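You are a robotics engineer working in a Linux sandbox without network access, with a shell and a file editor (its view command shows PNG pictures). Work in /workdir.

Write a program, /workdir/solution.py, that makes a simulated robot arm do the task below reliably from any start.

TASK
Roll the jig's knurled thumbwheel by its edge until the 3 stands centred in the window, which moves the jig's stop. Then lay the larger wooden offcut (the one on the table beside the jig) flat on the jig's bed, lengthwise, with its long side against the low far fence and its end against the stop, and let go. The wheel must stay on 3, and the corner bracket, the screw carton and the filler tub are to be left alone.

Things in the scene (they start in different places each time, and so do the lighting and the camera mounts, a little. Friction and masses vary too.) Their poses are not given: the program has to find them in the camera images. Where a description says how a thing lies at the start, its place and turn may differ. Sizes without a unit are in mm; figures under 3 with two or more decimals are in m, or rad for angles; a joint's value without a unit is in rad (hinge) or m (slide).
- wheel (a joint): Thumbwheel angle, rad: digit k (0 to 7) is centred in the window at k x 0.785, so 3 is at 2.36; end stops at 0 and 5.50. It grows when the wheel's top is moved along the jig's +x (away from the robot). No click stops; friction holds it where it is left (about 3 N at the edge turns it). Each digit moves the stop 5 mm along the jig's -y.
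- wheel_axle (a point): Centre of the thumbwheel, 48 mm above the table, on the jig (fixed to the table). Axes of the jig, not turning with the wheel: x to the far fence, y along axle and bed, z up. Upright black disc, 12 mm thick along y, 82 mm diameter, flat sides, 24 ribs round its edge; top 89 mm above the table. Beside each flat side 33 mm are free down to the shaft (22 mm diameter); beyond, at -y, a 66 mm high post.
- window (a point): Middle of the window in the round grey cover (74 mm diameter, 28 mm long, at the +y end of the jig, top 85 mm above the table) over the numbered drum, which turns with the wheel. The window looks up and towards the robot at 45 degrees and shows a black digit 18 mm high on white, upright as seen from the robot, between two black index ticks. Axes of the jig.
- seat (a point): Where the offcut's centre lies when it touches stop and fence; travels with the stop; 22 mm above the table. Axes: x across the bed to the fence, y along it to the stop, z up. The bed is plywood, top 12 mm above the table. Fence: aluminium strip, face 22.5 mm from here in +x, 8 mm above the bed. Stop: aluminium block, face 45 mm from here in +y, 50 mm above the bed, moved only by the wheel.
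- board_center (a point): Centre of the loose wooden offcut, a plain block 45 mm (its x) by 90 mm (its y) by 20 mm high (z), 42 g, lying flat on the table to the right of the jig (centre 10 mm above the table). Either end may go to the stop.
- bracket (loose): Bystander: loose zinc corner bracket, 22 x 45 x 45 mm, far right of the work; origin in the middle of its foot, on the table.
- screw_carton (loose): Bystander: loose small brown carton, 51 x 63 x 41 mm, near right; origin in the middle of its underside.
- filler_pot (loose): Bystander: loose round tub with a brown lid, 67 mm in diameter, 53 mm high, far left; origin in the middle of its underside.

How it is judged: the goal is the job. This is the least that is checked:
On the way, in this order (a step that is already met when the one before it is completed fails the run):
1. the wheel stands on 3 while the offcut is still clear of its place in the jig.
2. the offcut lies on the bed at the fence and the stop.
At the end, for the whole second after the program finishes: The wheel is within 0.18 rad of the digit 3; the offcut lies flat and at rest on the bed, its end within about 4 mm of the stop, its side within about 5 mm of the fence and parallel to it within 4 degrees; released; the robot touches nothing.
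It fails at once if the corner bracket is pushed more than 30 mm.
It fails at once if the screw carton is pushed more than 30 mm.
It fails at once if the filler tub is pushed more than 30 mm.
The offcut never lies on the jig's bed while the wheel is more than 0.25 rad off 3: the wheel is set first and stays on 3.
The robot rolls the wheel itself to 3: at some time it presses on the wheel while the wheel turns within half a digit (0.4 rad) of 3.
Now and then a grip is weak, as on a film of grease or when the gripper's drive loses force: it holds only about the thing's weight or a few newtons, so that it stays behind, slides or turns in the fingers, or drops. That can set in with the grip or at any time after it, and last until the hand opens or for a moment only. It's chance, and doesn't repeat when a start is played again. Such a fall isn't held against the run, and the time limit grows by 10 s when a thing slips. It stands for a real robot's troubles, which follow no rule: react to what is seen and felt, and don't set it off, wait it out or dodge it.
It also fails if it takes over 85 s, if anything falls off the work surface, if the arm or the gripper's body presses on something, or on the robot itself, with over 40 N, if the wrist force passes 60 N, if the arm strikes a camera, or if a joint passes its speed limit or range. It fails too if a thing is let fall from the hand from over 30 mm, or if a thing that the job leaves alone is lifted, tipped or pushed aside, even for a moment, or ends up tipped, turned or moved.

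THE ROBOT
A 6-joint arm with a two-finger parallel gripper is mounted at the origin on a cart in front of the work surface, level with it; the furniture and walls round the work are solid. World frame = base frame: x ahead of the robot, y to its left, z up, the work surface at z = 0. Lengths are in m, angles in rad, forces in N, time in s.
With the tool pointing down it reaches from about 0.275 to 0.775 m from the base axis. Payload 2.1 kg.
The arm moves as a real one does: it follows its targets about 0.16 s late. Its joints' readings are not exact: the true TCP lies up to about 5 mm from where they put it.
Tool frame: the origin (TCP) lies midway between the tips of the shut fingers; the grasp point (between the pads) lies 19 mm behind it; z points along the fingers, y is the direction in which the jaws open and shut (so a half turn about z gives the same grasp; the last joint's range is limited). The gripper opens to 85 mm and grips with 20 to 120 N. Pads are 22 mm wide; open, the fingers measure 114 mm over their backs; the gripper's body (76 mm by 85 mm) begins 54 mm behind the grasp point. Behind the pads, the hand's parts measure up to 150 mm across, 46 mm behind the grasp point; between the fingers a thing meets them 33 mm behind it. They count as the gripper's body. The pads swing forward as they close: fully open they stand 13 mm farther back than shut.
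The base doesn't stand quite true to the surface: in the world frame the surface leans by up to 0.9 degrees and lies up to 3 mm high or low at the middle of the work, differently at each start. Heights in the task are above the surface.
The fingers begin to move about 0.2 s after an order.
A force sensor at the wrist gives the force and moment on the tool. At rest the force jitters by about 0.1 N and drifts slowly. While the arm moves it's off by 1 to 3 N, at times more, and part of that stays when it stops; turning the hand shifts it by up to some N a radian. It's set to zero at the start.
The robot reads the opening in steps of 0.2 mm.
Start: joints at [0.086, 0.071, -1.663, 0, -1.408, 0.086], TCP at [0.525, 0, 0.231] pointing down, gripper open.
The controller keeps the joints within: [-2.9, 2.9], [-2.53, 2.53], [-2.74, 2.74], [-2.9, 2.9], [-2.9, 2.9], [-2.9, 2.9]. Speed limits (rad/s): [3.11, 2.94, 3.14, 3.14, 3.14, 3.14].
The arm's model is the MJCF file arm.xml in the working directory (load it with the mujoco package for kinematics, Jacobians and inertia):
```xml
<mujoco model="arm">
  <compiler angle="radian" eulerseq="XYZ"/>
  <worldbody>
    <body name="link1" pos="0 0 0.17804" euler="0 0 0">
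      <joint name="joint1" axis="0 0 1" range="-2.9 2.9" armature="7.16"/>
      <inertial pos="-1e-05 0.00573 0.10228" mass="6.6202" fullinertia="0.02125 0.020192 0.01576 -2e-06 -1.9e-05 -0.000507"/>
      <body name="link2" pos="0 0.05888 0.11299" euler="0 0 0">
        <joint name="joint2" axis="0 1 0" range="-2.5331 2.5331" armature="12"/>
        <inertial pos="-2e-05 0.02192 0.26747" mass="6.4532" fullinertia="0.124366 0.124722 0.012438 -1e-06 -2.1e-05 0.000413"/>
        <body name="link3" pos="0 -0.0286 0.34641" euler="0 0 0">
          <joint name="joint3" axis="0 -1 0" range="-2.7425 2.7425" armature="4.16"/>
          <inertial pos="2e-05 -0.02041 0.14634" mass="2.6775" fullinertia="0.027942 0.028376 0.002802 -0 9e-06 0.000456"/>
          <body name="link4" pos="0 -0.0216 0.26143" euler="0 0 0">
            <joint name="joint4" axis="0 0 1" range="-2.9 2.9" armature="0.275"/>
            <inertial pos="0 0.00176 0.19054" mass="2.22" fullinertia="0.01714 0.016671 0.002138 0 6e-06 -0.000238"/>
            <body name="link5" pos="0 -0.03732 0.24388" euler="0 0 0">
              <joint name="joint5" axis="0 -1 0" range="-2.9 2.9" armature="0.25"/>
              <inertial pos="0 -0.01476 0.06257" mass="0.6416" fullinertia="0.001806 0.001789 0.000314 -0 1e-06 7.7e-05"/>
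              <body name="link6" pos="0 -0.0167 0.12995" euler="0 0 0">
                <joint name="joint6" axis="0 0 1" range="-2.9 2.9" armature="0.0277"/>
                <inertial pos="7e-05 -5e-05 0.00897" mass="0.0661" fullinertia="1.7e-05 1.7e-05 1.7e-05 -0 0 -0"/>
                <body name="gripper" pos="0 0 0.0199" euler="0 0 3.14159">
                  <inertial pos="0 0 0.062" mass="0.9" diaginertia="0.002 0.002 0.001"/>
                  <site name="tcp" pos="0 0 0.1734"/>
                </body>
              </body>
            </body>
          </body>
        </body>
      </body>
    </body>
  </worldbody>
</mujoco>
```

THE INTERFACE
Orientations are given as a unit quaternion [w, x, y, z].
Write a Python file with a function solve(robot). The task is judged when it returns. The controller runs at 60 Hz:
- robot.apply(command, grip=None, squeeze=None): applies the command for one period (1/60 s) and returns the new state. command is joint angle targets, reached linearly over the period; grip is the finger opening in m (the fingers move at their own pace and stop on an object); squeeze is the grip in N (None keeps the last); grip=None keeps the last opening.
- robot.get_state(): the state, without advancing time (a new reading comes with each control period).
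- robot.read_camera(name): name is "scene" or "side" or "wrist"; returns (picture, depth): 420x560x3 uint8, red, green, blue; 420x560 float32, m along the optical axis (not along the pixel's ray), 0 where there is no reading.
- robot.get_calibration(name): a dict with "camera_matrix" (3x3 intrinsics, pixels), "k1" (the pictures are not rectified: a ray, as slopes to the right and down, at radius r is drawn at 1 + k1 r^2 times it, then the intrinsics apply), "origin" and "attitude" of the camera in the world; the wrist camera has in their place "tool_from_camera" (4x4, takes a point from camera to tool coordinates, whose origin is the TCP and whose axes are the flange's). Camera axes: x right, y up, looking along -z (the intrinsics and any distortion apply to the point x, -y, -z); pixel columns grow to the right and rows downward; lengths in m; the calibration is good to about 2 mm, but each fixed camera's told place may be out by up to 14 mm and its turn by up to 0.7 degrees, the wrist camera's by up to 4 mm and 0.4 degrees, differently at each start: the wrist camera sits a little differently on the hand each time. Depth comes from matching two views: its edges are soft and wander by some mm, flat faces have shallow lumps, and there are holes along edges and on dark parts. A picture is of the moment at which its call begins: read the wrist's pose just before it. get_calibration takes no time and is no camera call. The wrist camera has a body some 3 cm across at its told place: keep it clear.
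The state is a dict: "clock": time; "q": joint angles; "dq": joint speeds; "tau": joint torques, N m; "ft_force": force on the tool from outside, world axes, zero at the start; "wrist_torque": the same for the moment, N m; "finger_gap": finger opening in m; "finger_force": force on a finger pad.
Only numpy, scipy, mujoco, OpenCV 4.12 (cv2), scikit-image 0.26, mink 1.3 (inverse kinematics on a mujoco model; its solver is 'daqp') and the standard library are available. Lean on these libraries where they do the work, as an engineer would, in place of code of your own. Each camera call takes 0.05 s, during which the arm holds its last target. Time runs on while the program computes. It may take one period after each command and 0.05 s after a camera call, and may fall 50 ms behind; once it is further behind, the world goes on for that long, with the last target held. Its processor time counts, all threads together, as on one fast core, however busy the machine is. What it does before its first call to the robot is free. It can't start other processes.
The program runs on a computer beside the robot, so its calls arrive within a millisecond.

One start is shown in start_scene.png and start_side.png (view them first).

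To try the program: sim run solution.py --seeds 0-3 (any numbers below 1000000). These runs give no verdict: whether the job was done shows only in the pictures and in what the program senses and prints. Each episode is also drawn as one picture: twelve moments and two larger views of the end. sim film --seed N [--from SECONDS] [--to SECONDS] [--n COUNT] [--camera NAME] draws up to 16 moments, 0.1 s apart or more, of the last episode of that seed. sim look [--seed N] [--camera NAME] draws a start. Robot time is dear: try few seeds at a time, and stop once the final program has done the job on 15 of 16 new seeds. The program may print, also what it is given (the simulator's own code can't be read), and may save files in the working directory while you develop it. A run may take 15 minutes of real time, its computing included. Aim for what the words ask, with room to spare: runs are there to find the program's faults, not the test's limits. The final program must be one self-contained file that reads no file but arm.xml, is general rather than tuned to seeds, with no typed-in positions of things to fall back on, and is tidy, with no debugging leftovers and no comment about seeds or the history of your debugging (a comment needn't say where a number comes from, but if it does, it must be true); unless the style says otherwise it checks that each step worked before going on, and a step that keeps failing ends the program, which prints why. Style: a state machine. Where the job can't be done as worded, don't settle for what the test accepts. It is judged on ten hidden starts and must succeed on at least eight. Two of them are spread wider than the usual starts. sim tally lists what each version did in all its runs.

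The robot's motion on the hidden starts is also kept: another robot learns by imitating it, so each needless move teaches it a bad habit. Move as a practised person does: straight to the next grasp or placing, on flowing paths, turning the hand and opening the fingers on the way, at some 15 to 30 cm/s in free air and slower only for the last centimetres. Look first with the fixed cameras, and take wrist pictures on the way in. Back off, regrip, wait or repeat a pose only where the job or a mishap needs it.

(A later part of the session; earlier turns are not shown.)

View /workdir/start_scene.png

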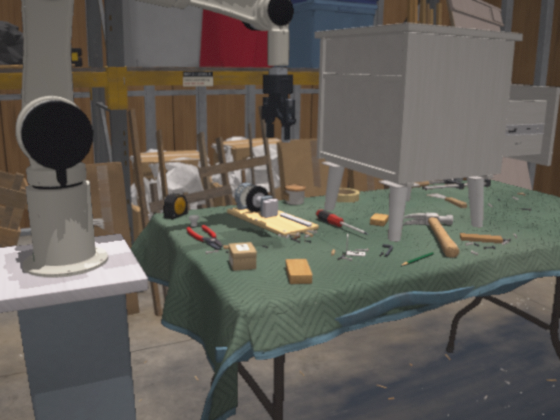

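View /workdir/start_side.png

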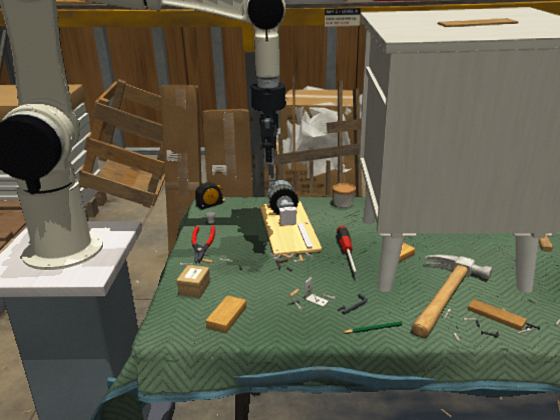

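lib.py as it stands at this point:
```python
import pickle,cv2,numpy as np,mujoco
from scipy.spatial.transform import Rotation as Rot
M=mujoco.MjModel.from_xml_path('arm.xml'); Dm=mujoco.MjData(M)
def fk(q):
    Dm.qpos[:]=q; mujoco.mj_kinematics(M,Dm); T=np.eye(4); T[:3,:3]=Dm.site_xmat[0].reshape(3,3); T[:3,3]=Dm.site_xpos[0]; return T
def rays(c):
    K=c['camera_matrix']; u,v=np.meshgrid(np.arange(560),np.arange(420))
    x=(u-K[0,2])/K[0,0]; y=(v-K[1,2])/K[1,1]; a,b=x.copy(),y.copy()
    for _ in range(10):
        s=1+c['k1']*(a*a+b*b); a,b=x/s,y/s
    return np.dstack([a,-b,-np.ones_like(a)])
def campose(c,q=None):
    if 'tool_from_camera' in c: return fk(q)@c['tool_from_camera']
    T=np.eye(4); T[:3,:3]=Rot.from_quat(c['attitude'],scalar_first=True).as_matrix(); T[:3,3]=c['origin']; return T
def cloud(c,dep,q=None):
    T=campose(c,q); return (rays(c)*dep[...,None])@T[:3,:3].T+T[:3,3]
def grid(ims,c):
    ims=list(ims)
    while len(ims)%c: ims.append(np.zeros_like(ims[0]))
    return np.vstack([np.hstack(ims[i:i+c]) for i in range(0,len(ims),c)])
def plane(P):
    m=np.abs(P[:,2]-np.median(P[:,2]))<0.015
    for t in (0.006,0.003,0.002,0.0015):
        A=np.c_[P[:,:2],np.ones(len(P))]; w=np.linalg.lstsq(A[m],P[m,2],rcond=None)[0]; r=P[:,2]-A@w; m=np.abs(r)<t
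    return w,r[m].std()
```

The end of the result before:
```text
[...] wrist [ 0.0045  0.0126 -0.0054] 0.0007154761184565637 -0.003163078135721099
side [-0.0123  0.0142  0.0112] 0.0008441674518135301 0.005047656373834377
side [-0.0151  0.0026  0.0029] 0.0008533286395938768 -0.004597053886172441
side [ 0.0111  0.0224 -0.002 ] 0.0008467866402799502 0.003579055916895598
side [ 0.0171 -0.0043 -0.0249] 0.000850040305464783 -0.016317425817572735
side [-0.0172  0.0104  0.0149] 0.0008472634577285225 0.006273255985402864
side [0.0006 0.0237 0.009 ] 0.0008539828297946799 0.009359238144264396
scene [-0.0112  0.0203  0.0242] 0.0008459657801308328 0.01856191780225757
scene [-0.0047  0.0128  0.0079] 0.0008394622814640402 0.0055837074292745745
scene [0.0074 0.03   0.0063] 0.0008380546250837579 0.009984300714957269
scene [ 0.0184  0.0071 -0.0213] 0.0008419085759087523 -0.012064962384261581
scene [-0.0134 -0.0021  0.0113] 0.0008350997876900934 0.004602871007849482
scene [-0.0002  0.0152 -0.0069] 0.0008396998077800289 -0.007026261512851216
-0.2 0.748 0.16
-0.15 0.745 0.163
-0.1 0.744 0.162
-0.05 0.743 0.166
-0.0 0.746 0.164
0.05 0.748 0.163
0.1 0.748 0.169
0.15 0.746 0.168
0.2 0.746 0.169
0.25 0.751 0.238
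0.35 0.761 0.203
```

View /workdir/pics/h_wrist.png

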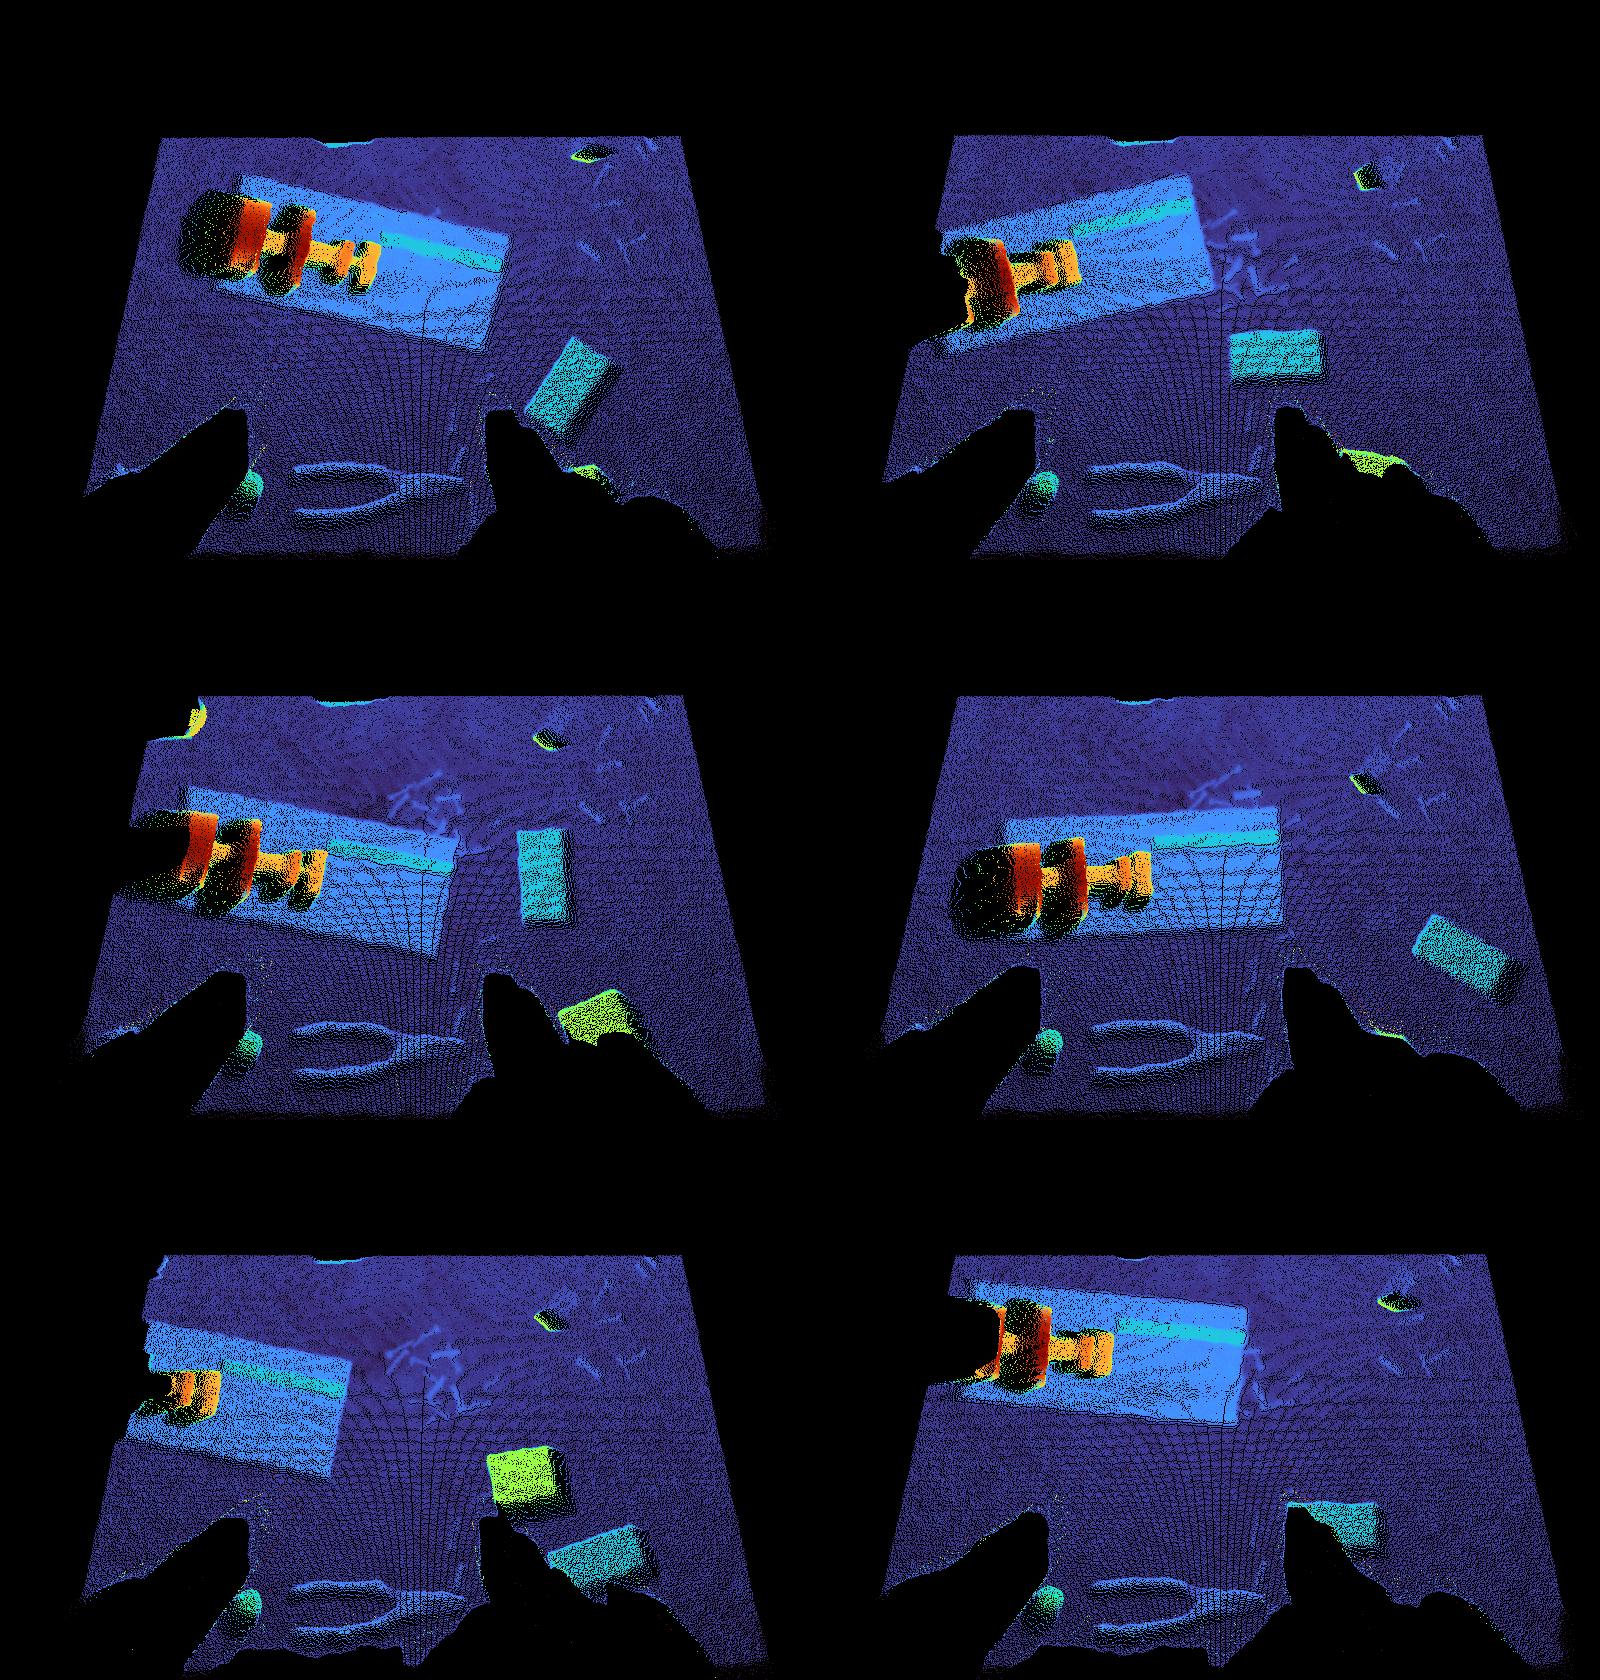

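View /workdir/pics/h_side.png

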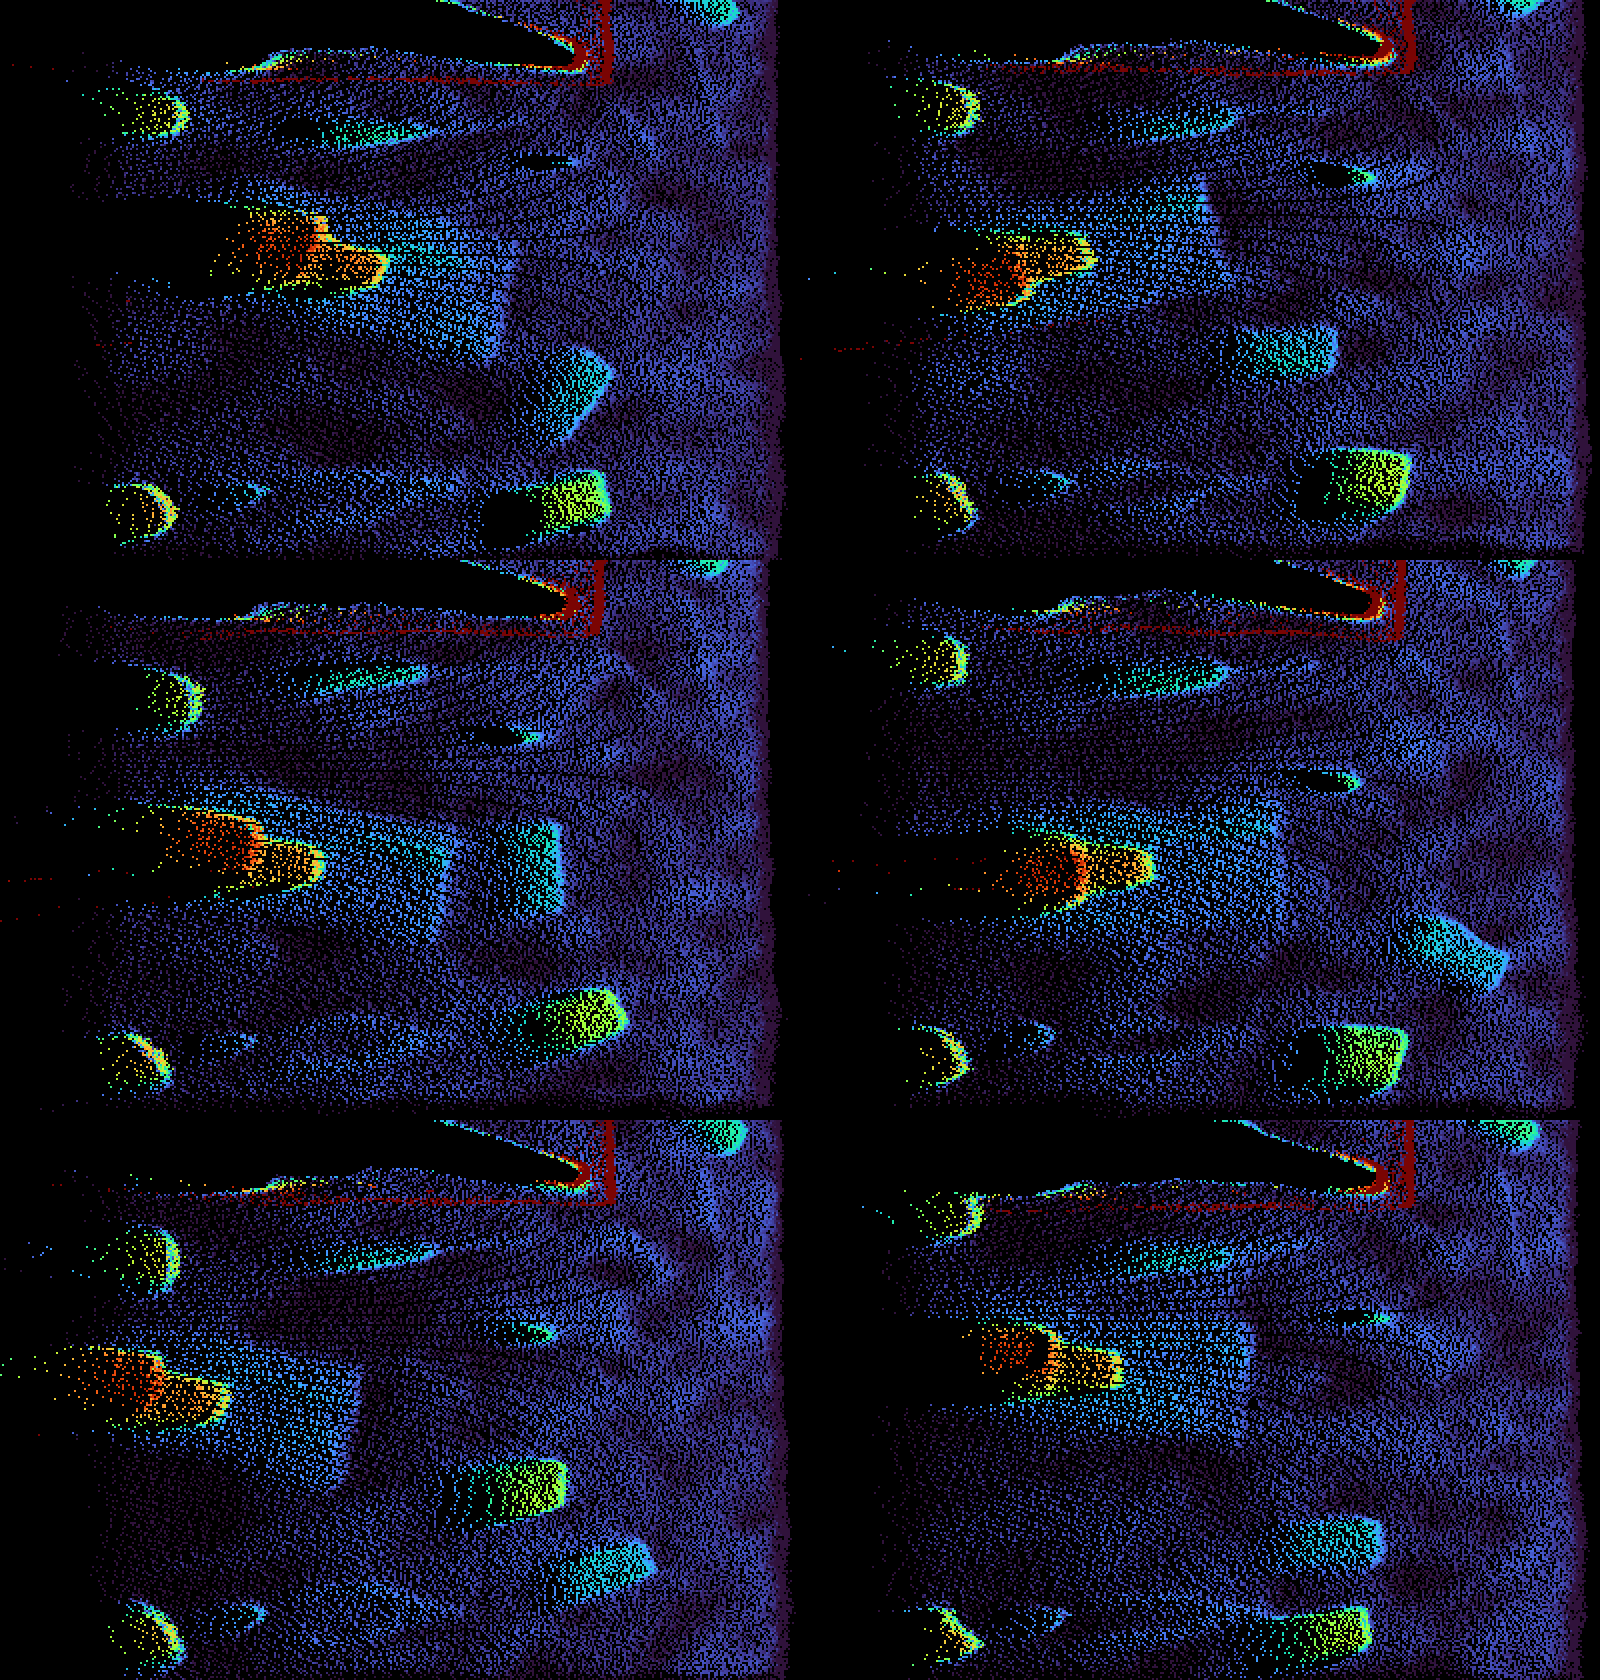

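```bash
cd /workdir; cat > v3.py <<'E'
from lib import *
D=[pickle.load(open(f'data/s{i}.pkl','rb')) for i in range(6)]
for cam in ('wrist','side'):
  ims=[]
  for d in D:
    im,dep=d[cam]; P=cloud(d[cam+'_cal'],dep,d['state']['q']); ok=(dep>0)&(P[...,0]>.3)&(P[...,0]<.72)&(np.abs(P[...,1])<.35)
    f=np.log(im.astype('float32')+8); w=f[...,0]-f[...,2]; w-=np.median(w[ok])
    if cam=='side': w=cv2.resize(w[150:360,140:420],None,fx=2,fy=2,interpolation=cv2.INTER_NEAREST)
    ims.append(cv2.applyColorMap(np.clip((w+.2)/1.4*255,0,255).astype('uint8'),cv2.COLORMAP_TURBO))
  cv2.imwrite(f'pics/w_{cam}.png',grid(ims,3))
# ortho of jig
out=[]
for s in (0,3,2):
    d=D[s]; im,dep=d['wrist']; c=d['wrist_cal']; q=d['state']['q']; P=cloud(c,dep,q); ok=(dep>0)&(P[...,0]>.3)&(P[...,0]<.72)&(np.abs(P[...,1])<.35)
    w,_=plane(P[ok]); h=P[...,2]-P[...,:2]@w[:2]-w[2]
    f=np.log(im.astype('float32')+8); wd=f[...,0]-f[...,2]; wd-=np.median(wd[ok])
    m=(wd>.25)&(np.abs(h-.012)<.003); n,l,st,_=cv2.connectedComponentsWithStats(m.astype('uint8')); k=1+st[1:,4].argmax()
    r=cv2.minAreaRect((P[l==k][:,:2]*1000).astype('float32')); print(r, np.median(h[l==k]))
    a=np.radians((r[2]+45)%90-45); R=np.array([[np.cos(a),-np.sin(a)],[np.sin(a),np.cos(a)]])
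    L=(P[...,:2]*1000-r[0])@R; H=h*1000
    img=np.full((900,1400,3),255,'uint8')
    k=(dep>0)&(np.abs(L[...,0])<70)&(np.abs(L[...,1])<170)
    for x in range(-170,171,10): cv2.line(img,(700-4*x,0),(700-4*x,900),(220,220,220) if x%50 else (150,150,150))
    for x in range(-60,61,10): cv2.line(img,(0,260-4*x),(1400,260-4*x),(220,220,220) if x%50 else (150,150,150))
    for x in range(0,91,10): cv2.line(img,(0,890-4*x),(1400,890-4*x),(220,220,220) if x%50 else (150,150,150))
    for p,z,col in zip(L[k],H[k],im[k]):
        col=tuple(int(v) for v in col[::-1])
        if z>6: cv2.circle(img,(int(700-4*p[1]),int(260-4*p[0])),2,col,-1)
        if abs(p[0])<12: cv2.circle(img,(int(700-4*p[1]),int(890-4*z)),1,col,-1)
    out.append(img)
cv2.imwrite('pics/o.png',np.vstack(out[:2]))
E
python v3.py
```

View /workdir/pics/w_wrist.png

View /workdir/pics/w_side.png

View /workdir/pics/o.png

```text
((548.197998046875, 40.87079620361328), (276.6143493652344, 82.33334350585938), 76.81558227539062) 0.012516720254210145
((516.9853515625, 57.244972229003906), (120.76445007324219, 277.9980163574219), 2.6756677627563477) 0.01264814275238815
((492.95751953125, 60.91360855102539), (214.6837921142578, 81.89861297607422), 78.79765319824219) 0.012569573221436606
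```

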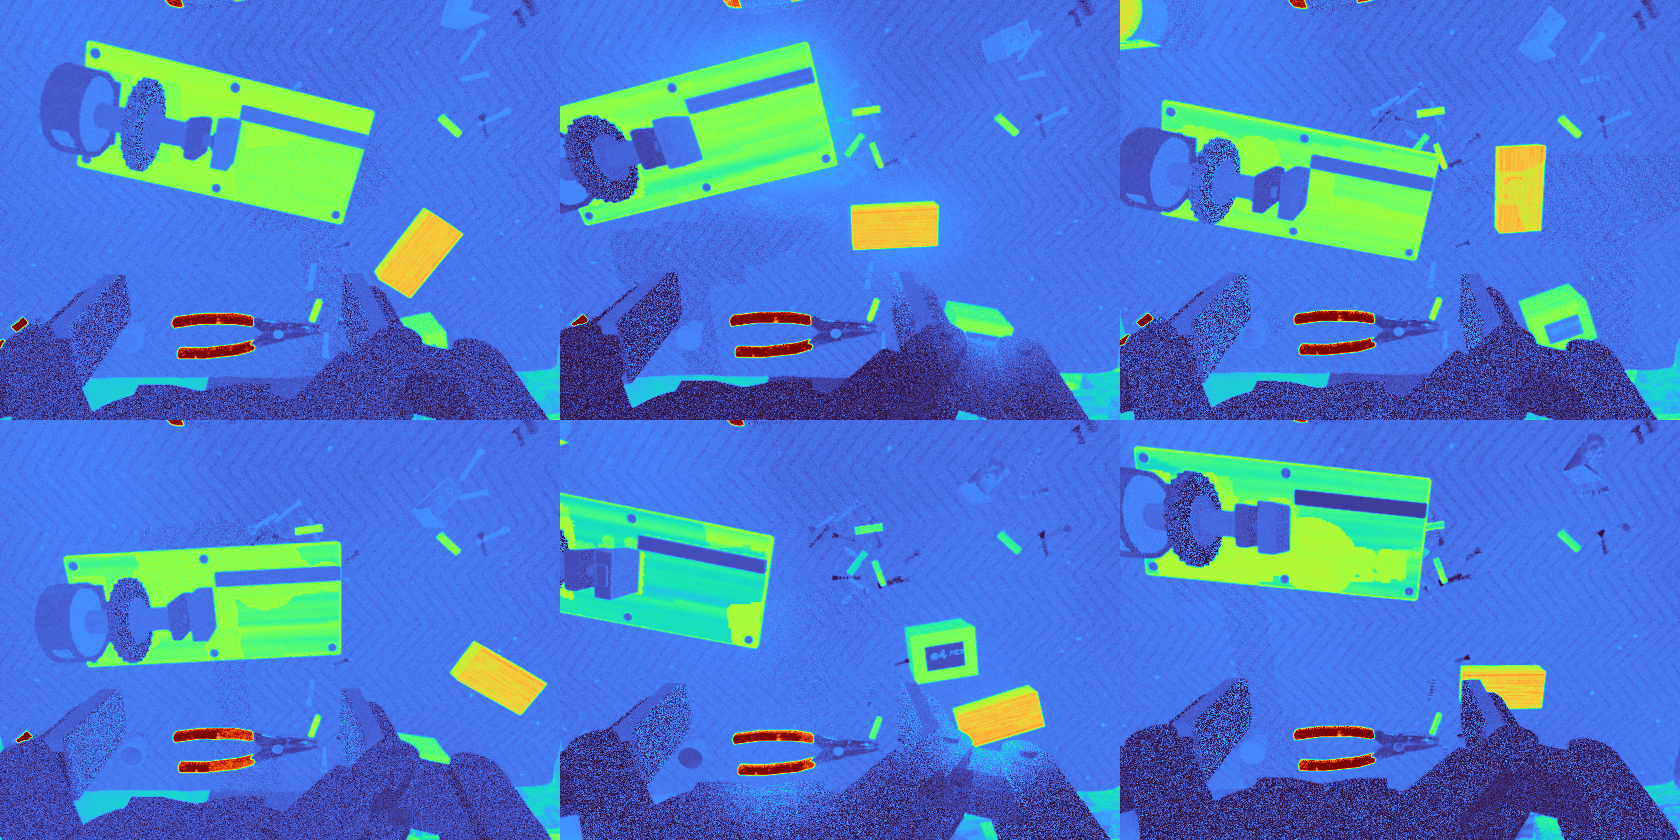

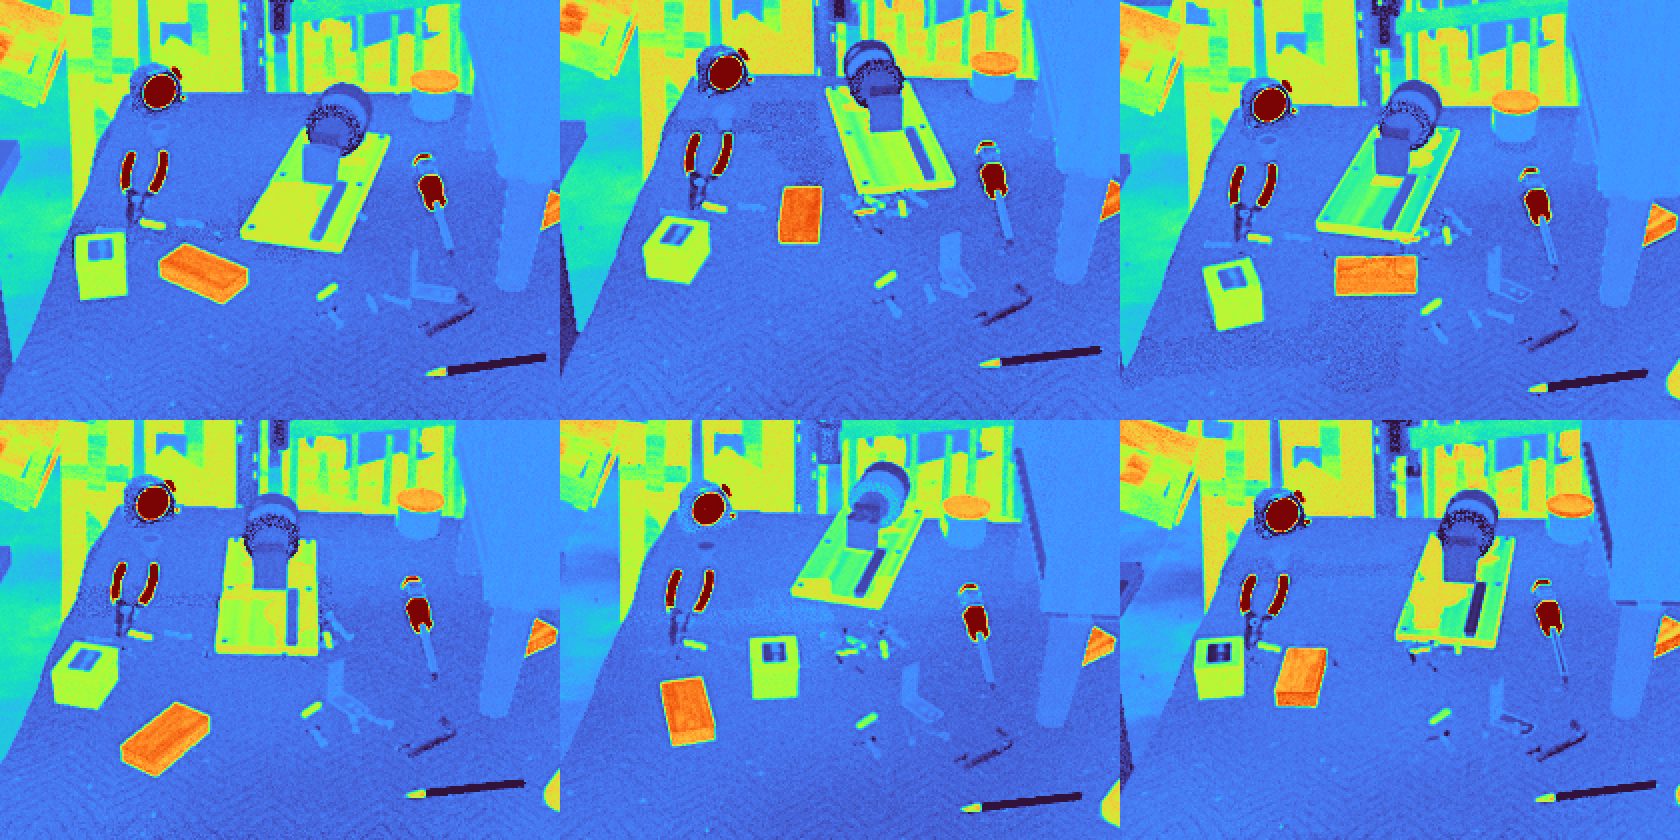

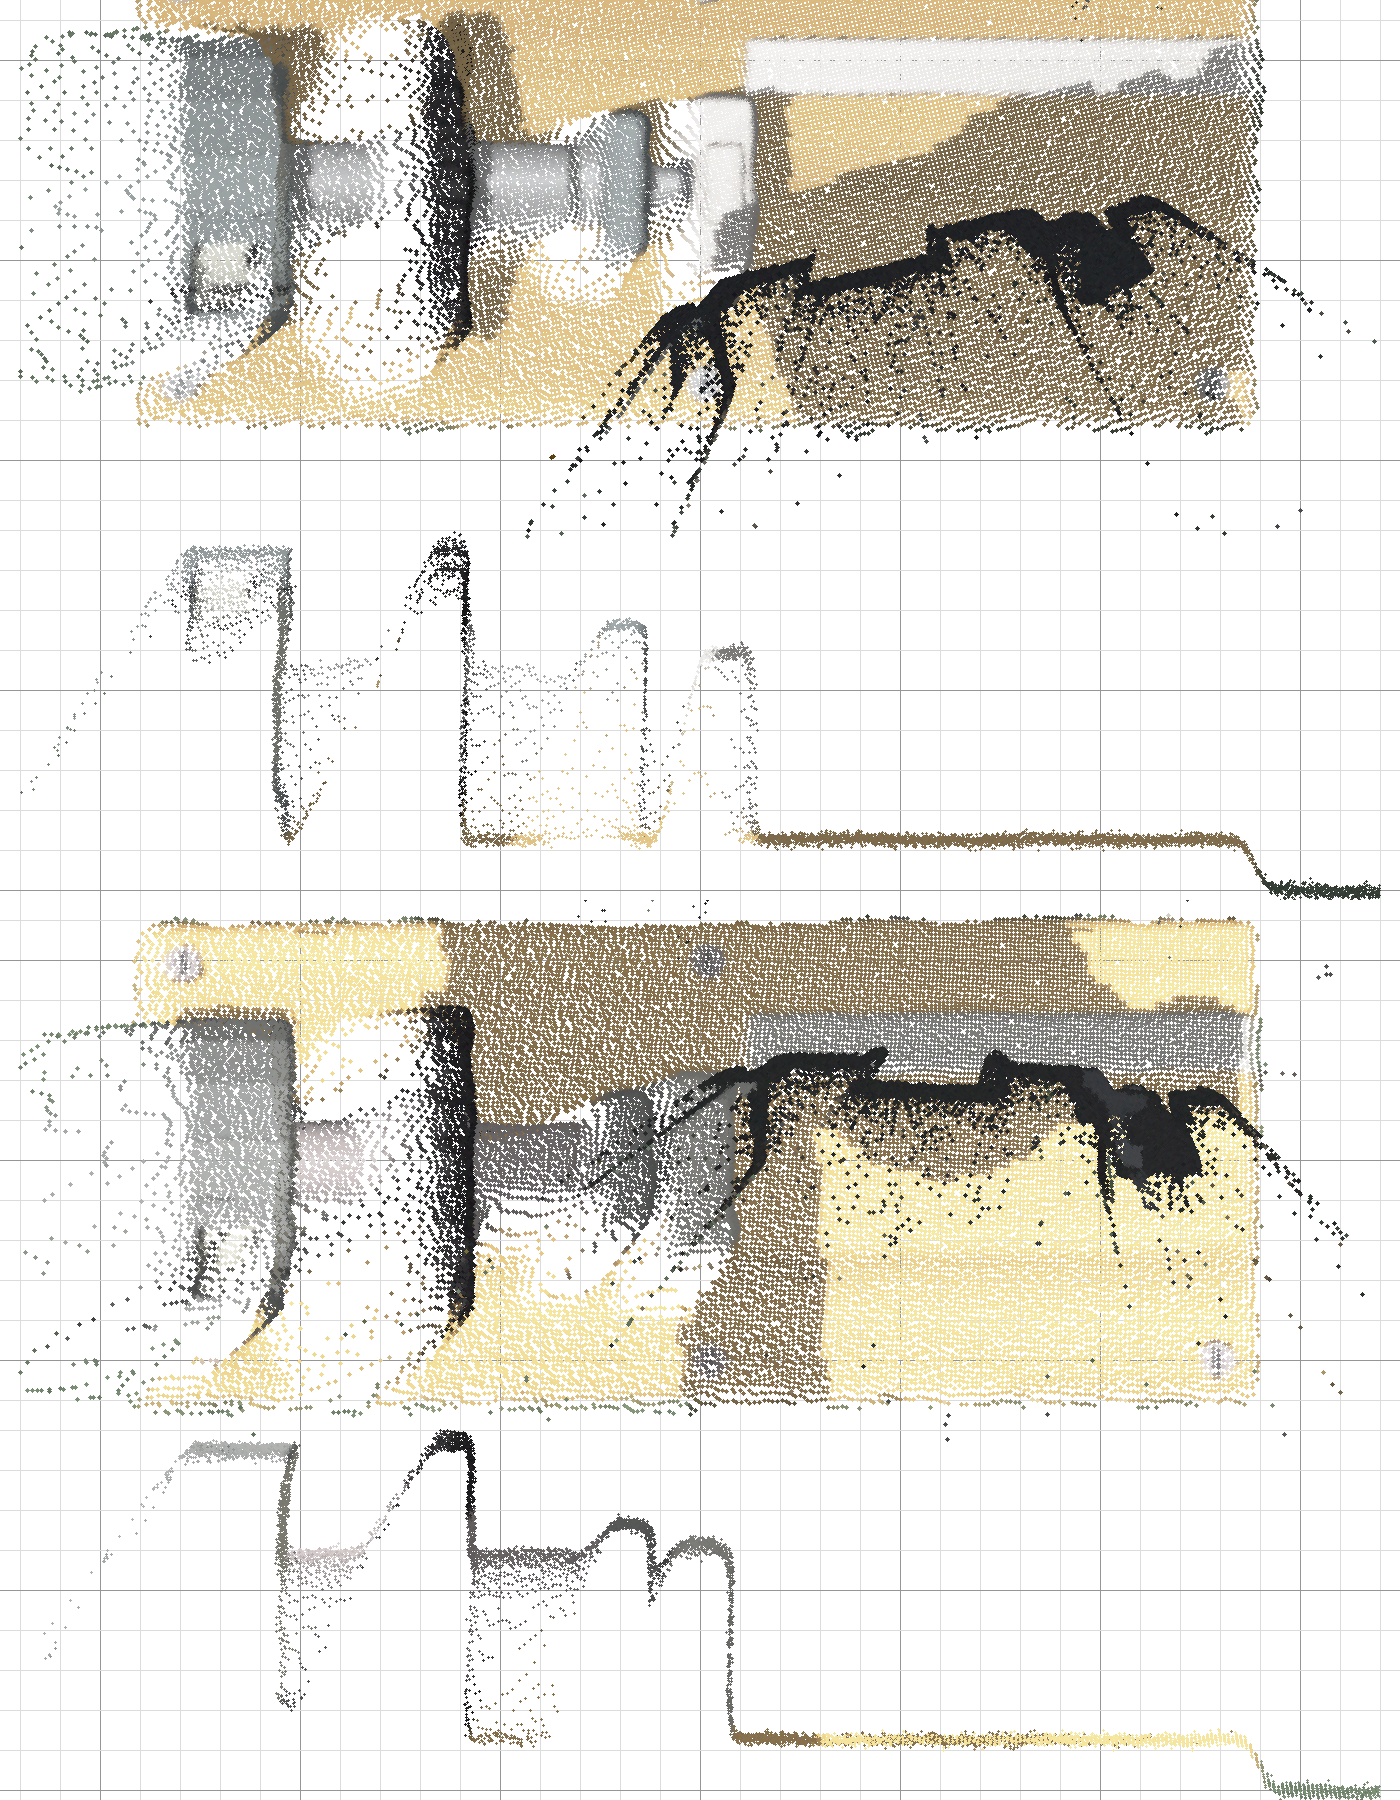

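```bash
cd /workdir; cat > core.py <<'E'
import cv2
import mink
import mujoco
import numpy as np
from scipy.optimize import least_squares
from scipy.spatial.transform import Rotation

cv2.setNumThreads(1)
DT = 1 / 60
BED = np.array([0.120, 0.278, 0.012])
OFFCUT = np.array([0.045, 0.090, 0.020])
AXLE = np.array([0.0, 0.0635, 0.048])
WORK_AREA = np.array([[0.27, -0.42], [0.74, 0.42]])


def pose(position=(0, 0, 0), rotvec=(0, 0, 0)):
    T = np.eye(4)
    T[:3, :3] = Rotation.from_rotvec(rotvec).as_matrix()
    T[:3, 3] = position
    return T


def planar(x, y, yaw):
    return pose((x, y, 0), (0, 0, yaw))


def apply(T, points):
    return np.asarray(points) @ T[:3, :3].T + T[:3, 3]


def local(T, points):
    return (np.asarray(points) - T[:3, 3]) @ T[:3, :3]


def yaw_of(T):
    return np.arctan2(T[1, 0], T[0, 0])


class Camera:
    STEP = 2

    def __init__(self, calibration):
        self.K, self.k1 = calibration["camera_matrix"], calibration["k1"]
        self.mount = calibration.get("tool_from_camera")
        if self.mount is None:
            attitude = Rotation.from_quat(calibration["attitude"], scalar_first=True)
            self.mount = pose(calibration["origin"], attitude.as_rotvec())
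        pixels = np.mgrid[0:420:self.STEP, 0:560:self.STEP][::-1].reshape(2, -1).T.astype(float)
        slopes = cv2.undistortPoints(pixels[:, None], self.K, np.array([self.k1, 0, 0, 0]))[:, 0]
        self.rays = np.c_[slopes[:, 0], -slopes[:, 1], -np.ones(len(slopes))]

    def pixels(self, points):
        slopes = points[..., :2] / np.maximum(-points[..., 2:], 1e-3) * (1, -1)
        r2 = np.minimum((slopes ** 2).sum(-1, keepdims=True), 2.0)
        return slopes * (1 + self.k1 * r2) * np.diag(self.K)[:2] + self.K[:2, 2]


class View:
    def __init__(self, camera, picture, depth, tool=np.eye(4)):
        self.camera, self.picture, self.pose = camera, picture, tool @ camera.mount
        depth = depth[::camera.STEP, ::camera.STEP].ravel()
        self.points = apply(self.pose, camera.rays * depth[:, None])[depth > 0]
        self.grey = cv2.cvtColor(picture, cv2.COLOR_RGB2GRAY).astype(np.float32)
        log = cv2.LUT(picture, np.log(np.arange(256, dtype=np.float32) + 8))
        self.warmth = log[..., 0] - log[..., 2]
        self.table, on_table = self._fit_table()
        self.warmth -= np.nanmedian(self.sample(self.warmth, on_table[None]))

    def _fit_table(self):
        p = self.points[::3]
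        p = p[np.all((p[:, :2] > WORK_AREA[0]) & (p[:, :2] < WORK_AREA[1]), 1) & (abs(p[:, 2]) < 0.04)]
        A = np.c_[p[:, :2], np.ones(len(p))]
        error = p[:, 2] - np.percentile(p[:, 2], 30)
        for band in (0.007, 0.005, 0.003, 0.003, 0.002):
            inliers = abs(error) < band
            plane = np.linalg.lstsq(A[inliers], p[inliers, 2], rcond=None)[0]
            error = p[:, 2] - A @ plane
        return pose((0, 0, plane[2]), (plane[1], -plane[0], 0)), p[inliers]

    def sample(self, image, points):
        uv = self.camera.pixels(local(self.pose, points)).astype(np.float32)
        return cv2.remap(image, uv, None, cv2.INTER_LINEAR, borderValue=np.nan)


def search_box(view, size, warm, yaws, area=WORK_AREA, cell=0.004, hollow=None):
    """Best match of a box's outline in a top view of the warm-coloured pixels: (pose, score 0..1)."""
    x, y = (np.arange(lo, hi, cell) for lo, hi in area.T)
    grid = np.dstack([*np.meshgrid(x, y, indexing="ij"), np.full((len(x), len(y)), size[2] / 2)])
    warmth = view.sample(view.warmth, apply(view.table, grid))
    evidence = np.nan_to_num(np.clip((warmth - warm) / 0.1, -1, 1))
    evidence[view.sample(view.grey, apply(view.table, grid)) < 35] = 0
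    sight = local(view.table, view.pose[:3, 3]) - grid.mean((0, 1))
    smear = sight[:2] / sight[2] * size[2] / 2
    n = int((np.hypot(*size[:2]) / 2 + 0.03) / cell)
    best = (-1, None)
    for yaw in yaws:
        corners = apply(planar(0, 0, yaw), size * [[.5, .5, 0], [.5, -.5, 0], [-.5, -.5, 0], [-.5, .5, 0]])[:, :2]
        hull = cv2.convexHull(np.int32((np.r_[corners + smear, corners - smear][:, ::-1] / cell + n) * 16))
        inside = cv2.fillConvexPoly(np.zeros((2 * n + 1,) * 2, np.float32), hull, 1, shift=4)
        around = cv2.dilate(inside, np.ones((7, 7))) - inside
        template = (inside / inside.sum() - around / around.sum()) / 2
        score = cv2.filter2D(evidence, -1, template, borderType=cv2.BORDER_CONSTANT)
        i, j = np.unravel_index(score.argmax(), score.shape)
        best = max(best, (score[i, j], (x[i], y[j], yaw)))
    return view.table @ planar(*best[1]), best[0]


def on_table(view, frame):
    x, y, _ = local(view.table, frame[:3, 3])
    return view.table @ planar(x, y, yaw_of(view.table.T @ frame))


def fit_box(view, frame, size, warm, reaches):
    """Refine a box's pose on its outline in the picture; None if too little of it is found."""
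    frame = on_table(view, frame)
    for reach in reaches:
        eye = local(frame, view.pose[:3, 3])
        marks, normals = [], []
        for axis, sign in ((0, 1), (0, -1), (1, 1), (1, -1)):
            side = np.zeros((int(size[1 - axis] / 0.003), 3))
            side[:, axis] = sign * size[axis] / 2
            side[:, 1 - axis] = np.linspace(-1, 1, len(side)) * (size[1 - axis] / 2 - 0.004)
            side[:, 2] = 0 if sign * eye[axis] > size[axis] / 2 else size[2]
            marks.append(side)
            normals.append(np.tile(sign * np.eye(3)[axis], (len(side), 1)))
        marks, normals = np.vstack(marks), np.vstack(normals)
        offsets = np.linspace(-reach, reach, 41)
        probes = apply(frame, marks[:, None] + normals[:, None] * offsets[:, None])
        warmth, grey = view.sample(view.warmth, probes), view.sample(view.grey, probes)
        level = np.clip(np.nan_to_num(warmth) - warm, -0.15, 0.15)
        total = np.cumsum(level - level.mean(1, keepdims=True), 1)
        k = total.argmax(1)
        rows = np.arange(len(k))
        inner, outer = np.maximum(k - 5, 0), np.minimum(k + 6, 40)
        good = (k > 2) & (k < 37) & (warmth[rows, inner] > warm) & (warmth[rows, outer] < warm) & (grey[rows, outer] > 35)
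        edges = (marks + normals * (offsets[k] + reach / 40)[:, None])[good]
        marks, normals = marks[good], normals[good]
        if len(marks) < 12:
            return None
        A = np.c_[normals[:, :2], edges[:, 0] * normals[:, 1] - edges[:, 1] * normals[:, 0]]
        b = ((edges - marks) * normals).sum(1)
        fit = least_squares(lambda v: A @ v - b, np.zeros(3), lambda v: A, loss="soft_l1", f_scale=reach / 15, x_scale=(1, 1, 20))
        frame = frame @ planar(*fit.x)
    close = abs(fit.fun) < reach / 3
    fit_box.info = [(int((normals[close] @ n > .5).sum()), round(float(np.median(-fit.fun[normals @ n > .5]) * 1000), 2) if (normals @ n > .5).any() else None) for n in ([1,0,0],[-1,0,0],[0,1,0],[0,-1,0])]
    if min(abs(normals[close, :2]).sum(0)) < 6:
        return None
    return frame
E
cat > v4.py <<'E'
from core import *
import lib,pickle,time
np.set_printoptions(precision=4,suppress=True)
D=[pickle.load(open(f'data/s{i}.pkl','rb')) for i in range(6)]
def pp(T): return None if T is None else np.r_[T[:3,3]*1000,np.degrees(yaw_of(T))].round(1)
for d in D:
  for n in ('side','scene','wrist'):
    t=time.process_time(); c=Camera(d[n+'_cal']); t0=time.process_time()
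    v=View(c,*d[n],lib.fk(d['state']['q']) if n=='wrist' else np.eye(4)); t1=time.process_time()
    J,s=search_box(v,BED,.2,np.radians(np.arange(-45,46,5)),cell=.006); t2=time.process_time()
    J2=fit_box(v,J,BED,.25,(.02,.01,.006)); t3=time.process_time(); i=fit_box.info
    B,sb=search_box(v,OFFCUT,.8,np.radians(np.arange(0,180,10)));t4=time.process_time()
    B2=fit_box(v,B,OFFCUT,.55,(.012,.006))
    print(n,pp(J),round(s,2),pp(J2),i,'\n     ',pp(B),round(sb,2),pp(B2),fit_box.info,(np.diff([t,t0,t1,t2,t3,t4])*1000).round())
  print()
E
python v4.py
```

```text
side [558.   36.    4.1 -15. ] 0.63 [560.5  33.1   4.  -13.7] [(92, -0.2), (90, -0.11), (8, -0.31), (40, -0.12)] 
      [ 434.  -171.9    2.8   50. ] 0.55 [ 435.8 -171.     2.8   56.6] [(30, -0.82), (30, -0.81), (15, -0.98), (15, -0.79)] [  8.  14. 159.  34. 141.]
scene [576.   36.   16.4 -15. ] 0.59 [572.6  32.5  16.4 -14.4] [(86, 0.2), (92, 0.1), (3, 0.34), (16, 0.11)] 
      [362. 336.  23. 150.] 0.39 None [(8, -0.67), (8, -1.15), (2, 0.08), (1, 0.01)] [  9.  13. 198.  26. 128.]
wrist [564.   36.    5.7 -15. ] 0.64 [567.2  37.7   5.8 -13.2] [(92, -0.18), (92, -0.13), (10, -1.12), (35, -0.09)] 
      [342.   60.    5.4  10. ] 0.32 [341.9  57.5   5.4   3.9] [(25, -0.11), (26, 0.03), (3, -0.97), (5, -0.36)] [  8.  20. 157.  19. 124.]

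side [569.9 120.   -6.3  15. ] 0.61 [571.1 120.   -6.3  12.7] [(91, 0.16), (92, 0.14), (3, -1.82), (32, 0.02)] 
      [478.  -88.   -5.3   0. ] 0.75 [477.9 -85.3  -5.3   1.8] [(30, -0.28), (30, -0.28), (15, -0.57), (15, -0.88)] [  6.  11. 161.  23. 122.]
scene [564.  120.    5.3  15. ] 0.53 [567.1 121.5   5.3  13.3] [(1, -0.93), (91, -0.01), (2, -0.04), (18, 0.09)] 
      [358.  328.    7.9 150. ] 0.54 None [(9, -1.19), (10, -0.99), (1, -0.01), (2, -0.33)] [  6.   6. 157.  19. 126.]
wrist [570. 120.   0.  15.] 0.58 [565.6 132.8   0.1  13.5] [(84, 0.07), (92, 0.03), (6, 0.3), (40, -0.02)] 
      [366. 196.   2.  50.] 0.34 None [(84, 0.07), (92, 0.03), (6, 0.3), (40, -0.02)] [  6.  15. 152.  24. 125.]

side [528.   95.9   4.7 -10. ] 0.63 [525.4  95.2   4.7 -11.6] [(85, 0.14), (88, 0.08), (8, -0.13), (37, -0.11)] 
      [333.9 311.9   6.8  10. ] 0.55 None [(85, 0.14), (88, 0.08), (8, -0.13), (37, -0.11)] [  6.   8. 153.  24. 134.]
scene [510.   89.9  10.7 -10. ] 0.58 [508.6  87.4  10.6 -11.5] [(88, -0.38), (92, -0.25), (0, None), (29, -0.05)] 
      [346.  327.9  15.8 150. ] 0.53 None [(9, -1.03), (9, -1.28), (1, 0.65), (1, 0.68)] [  5.   6. 157.  19. 135.]
wrist [516.   90.   -0.3 -10. ] 0.63 [518.6  88.4  -0.3 -11.3] [(89, -0.46), (85, -0.44), (10, -0.22), (33, -0.08)] 
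      [338.   60.   -1.8  10. ] 0.33 [341.1  56.9  -1.8   3.6] [(24, -0.05), (26, 0.05), (4, -0.65), (5, -0.4)] [  6.  14. 158.  19. 125.]

side [521.9  60.  -17.2   0. ] 0.64 [523.5  59.7 -17.1   2.1] [(89, 0.78), (92, 0.88), (5, -1.1), (38, -0.1)] 
      [ 437.9 -252.   -17.1  160. ] 0.56 [ 437.4 -257.5  -17.1  150. ] [(30, -0.76), (30, -0.73), (15, -0.9), (15, -0.9)] [  6.   7. 151.  23. 126.]
scene [515.9  72.  -13.6   5. ] 0.61 [514.4  70.  -13.7   2.7] [(6, 0.31), (92, -0.02), (2, 0.14), (36, 0.01)] 
      [349.9 340.  -16.2 150. ] 0.51 None [(7, -1.35), (11, -0.87), (1, -0.04), (1, -0.05)] [  5.   9. 148.  22. 128.]
wrist [515.9  54.   -0.3   5. ] 0.62 [517.1  57.   -0.2   2.9] [(92, -0.2), (92, -0.4), (10, -0.38), (35, -0.07)] 
      [341.9  60.   -3.2  10. ] 0.35 [343.8  58.6  -3.2   4. ] [(25, 0.16), (26, 0.09), (3, -0.83), (5, -0.42)] [  6.  15. 159.  24. 119.]

side [545.9 168.    5.2 -10. ] 0.55 [547.6 185.2   5.2 -11.8] [(92, 0.02), (87, -0.09), (0, -4.32), (40, 0.11)] 
      [ 373.9 -208.     5.6   20. ] 0.57 [ 377.7 -204.1    5.6   19. ] [(30, -0.48), (30, -0.49), (15, -1.19), (15, -1.21)] [  6.   8. 152.  24. 128.]
scene [545.9 192.    3.  -10. ] 0.48 [544.9 197.5   3.  -11.7] [(73, 0.07), (86, -0.03), (1, 0.09), (15, -0.02)] 
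      [342.  336.    5.4 150. ] 0.4 None [(9, -0.84), (8, -1.01), (2, -0.65), (1, -0.21)] [  5.   9. 162.  25. 127.]
wrist [558.  198.   -0.1 -10. ] 0.42 [557.1 196.   -0.1 -11.3] [(72, -0.12), (69, -0.15), (0, None), (40, -0.08)] 
      [374.  184.    1.2  50. ] 0.3 None [(72, -0.12), (69, -0.15), (0, None), (40, -0.08)] [  6.  18. 170.  30. 121.]

side [582.   96.    9.7  -5. ] 0.64 [582.4  95.2   9.7  -6. ] [(92, 0.18), (91, 0.43), (1, -1.42), (33, -0.08)] 
      [314.  295.9  14.3 170. ] 0.55 None [(92, 0.18), (91, 0.43), (1, -1.42), (33, -0.08)] [  6.   7. 160.  24. 131.]
scene [588.   96.   -6.9  -5. ] 0.61 None [(35, -0.76), (87, -0.34), (0, None), (2, 0.01)] 
      [354.  332.   -4.8 160. ] 0.52 None [(30, 0.12), (0, None), (1, -0.44), (1, -0.44)] [  6.   9. 153.  22. 125.]
wrist [594.   90.   -1.6  -5. ] 0.63 [596.6  95.7  -1.5  -5.8] [(92, -0.06), (92, 0.04), (11, 0.12), (33, 0.18)] 
      [346.   60.   -3.1  -0. ] 0.31 [346.1  57.4  -3.2   3.1] [(25, 0.05), (26, 0.08), (4, -1.04), (5, -0.34)] [  5.  17. 155.  24. 130.]
```

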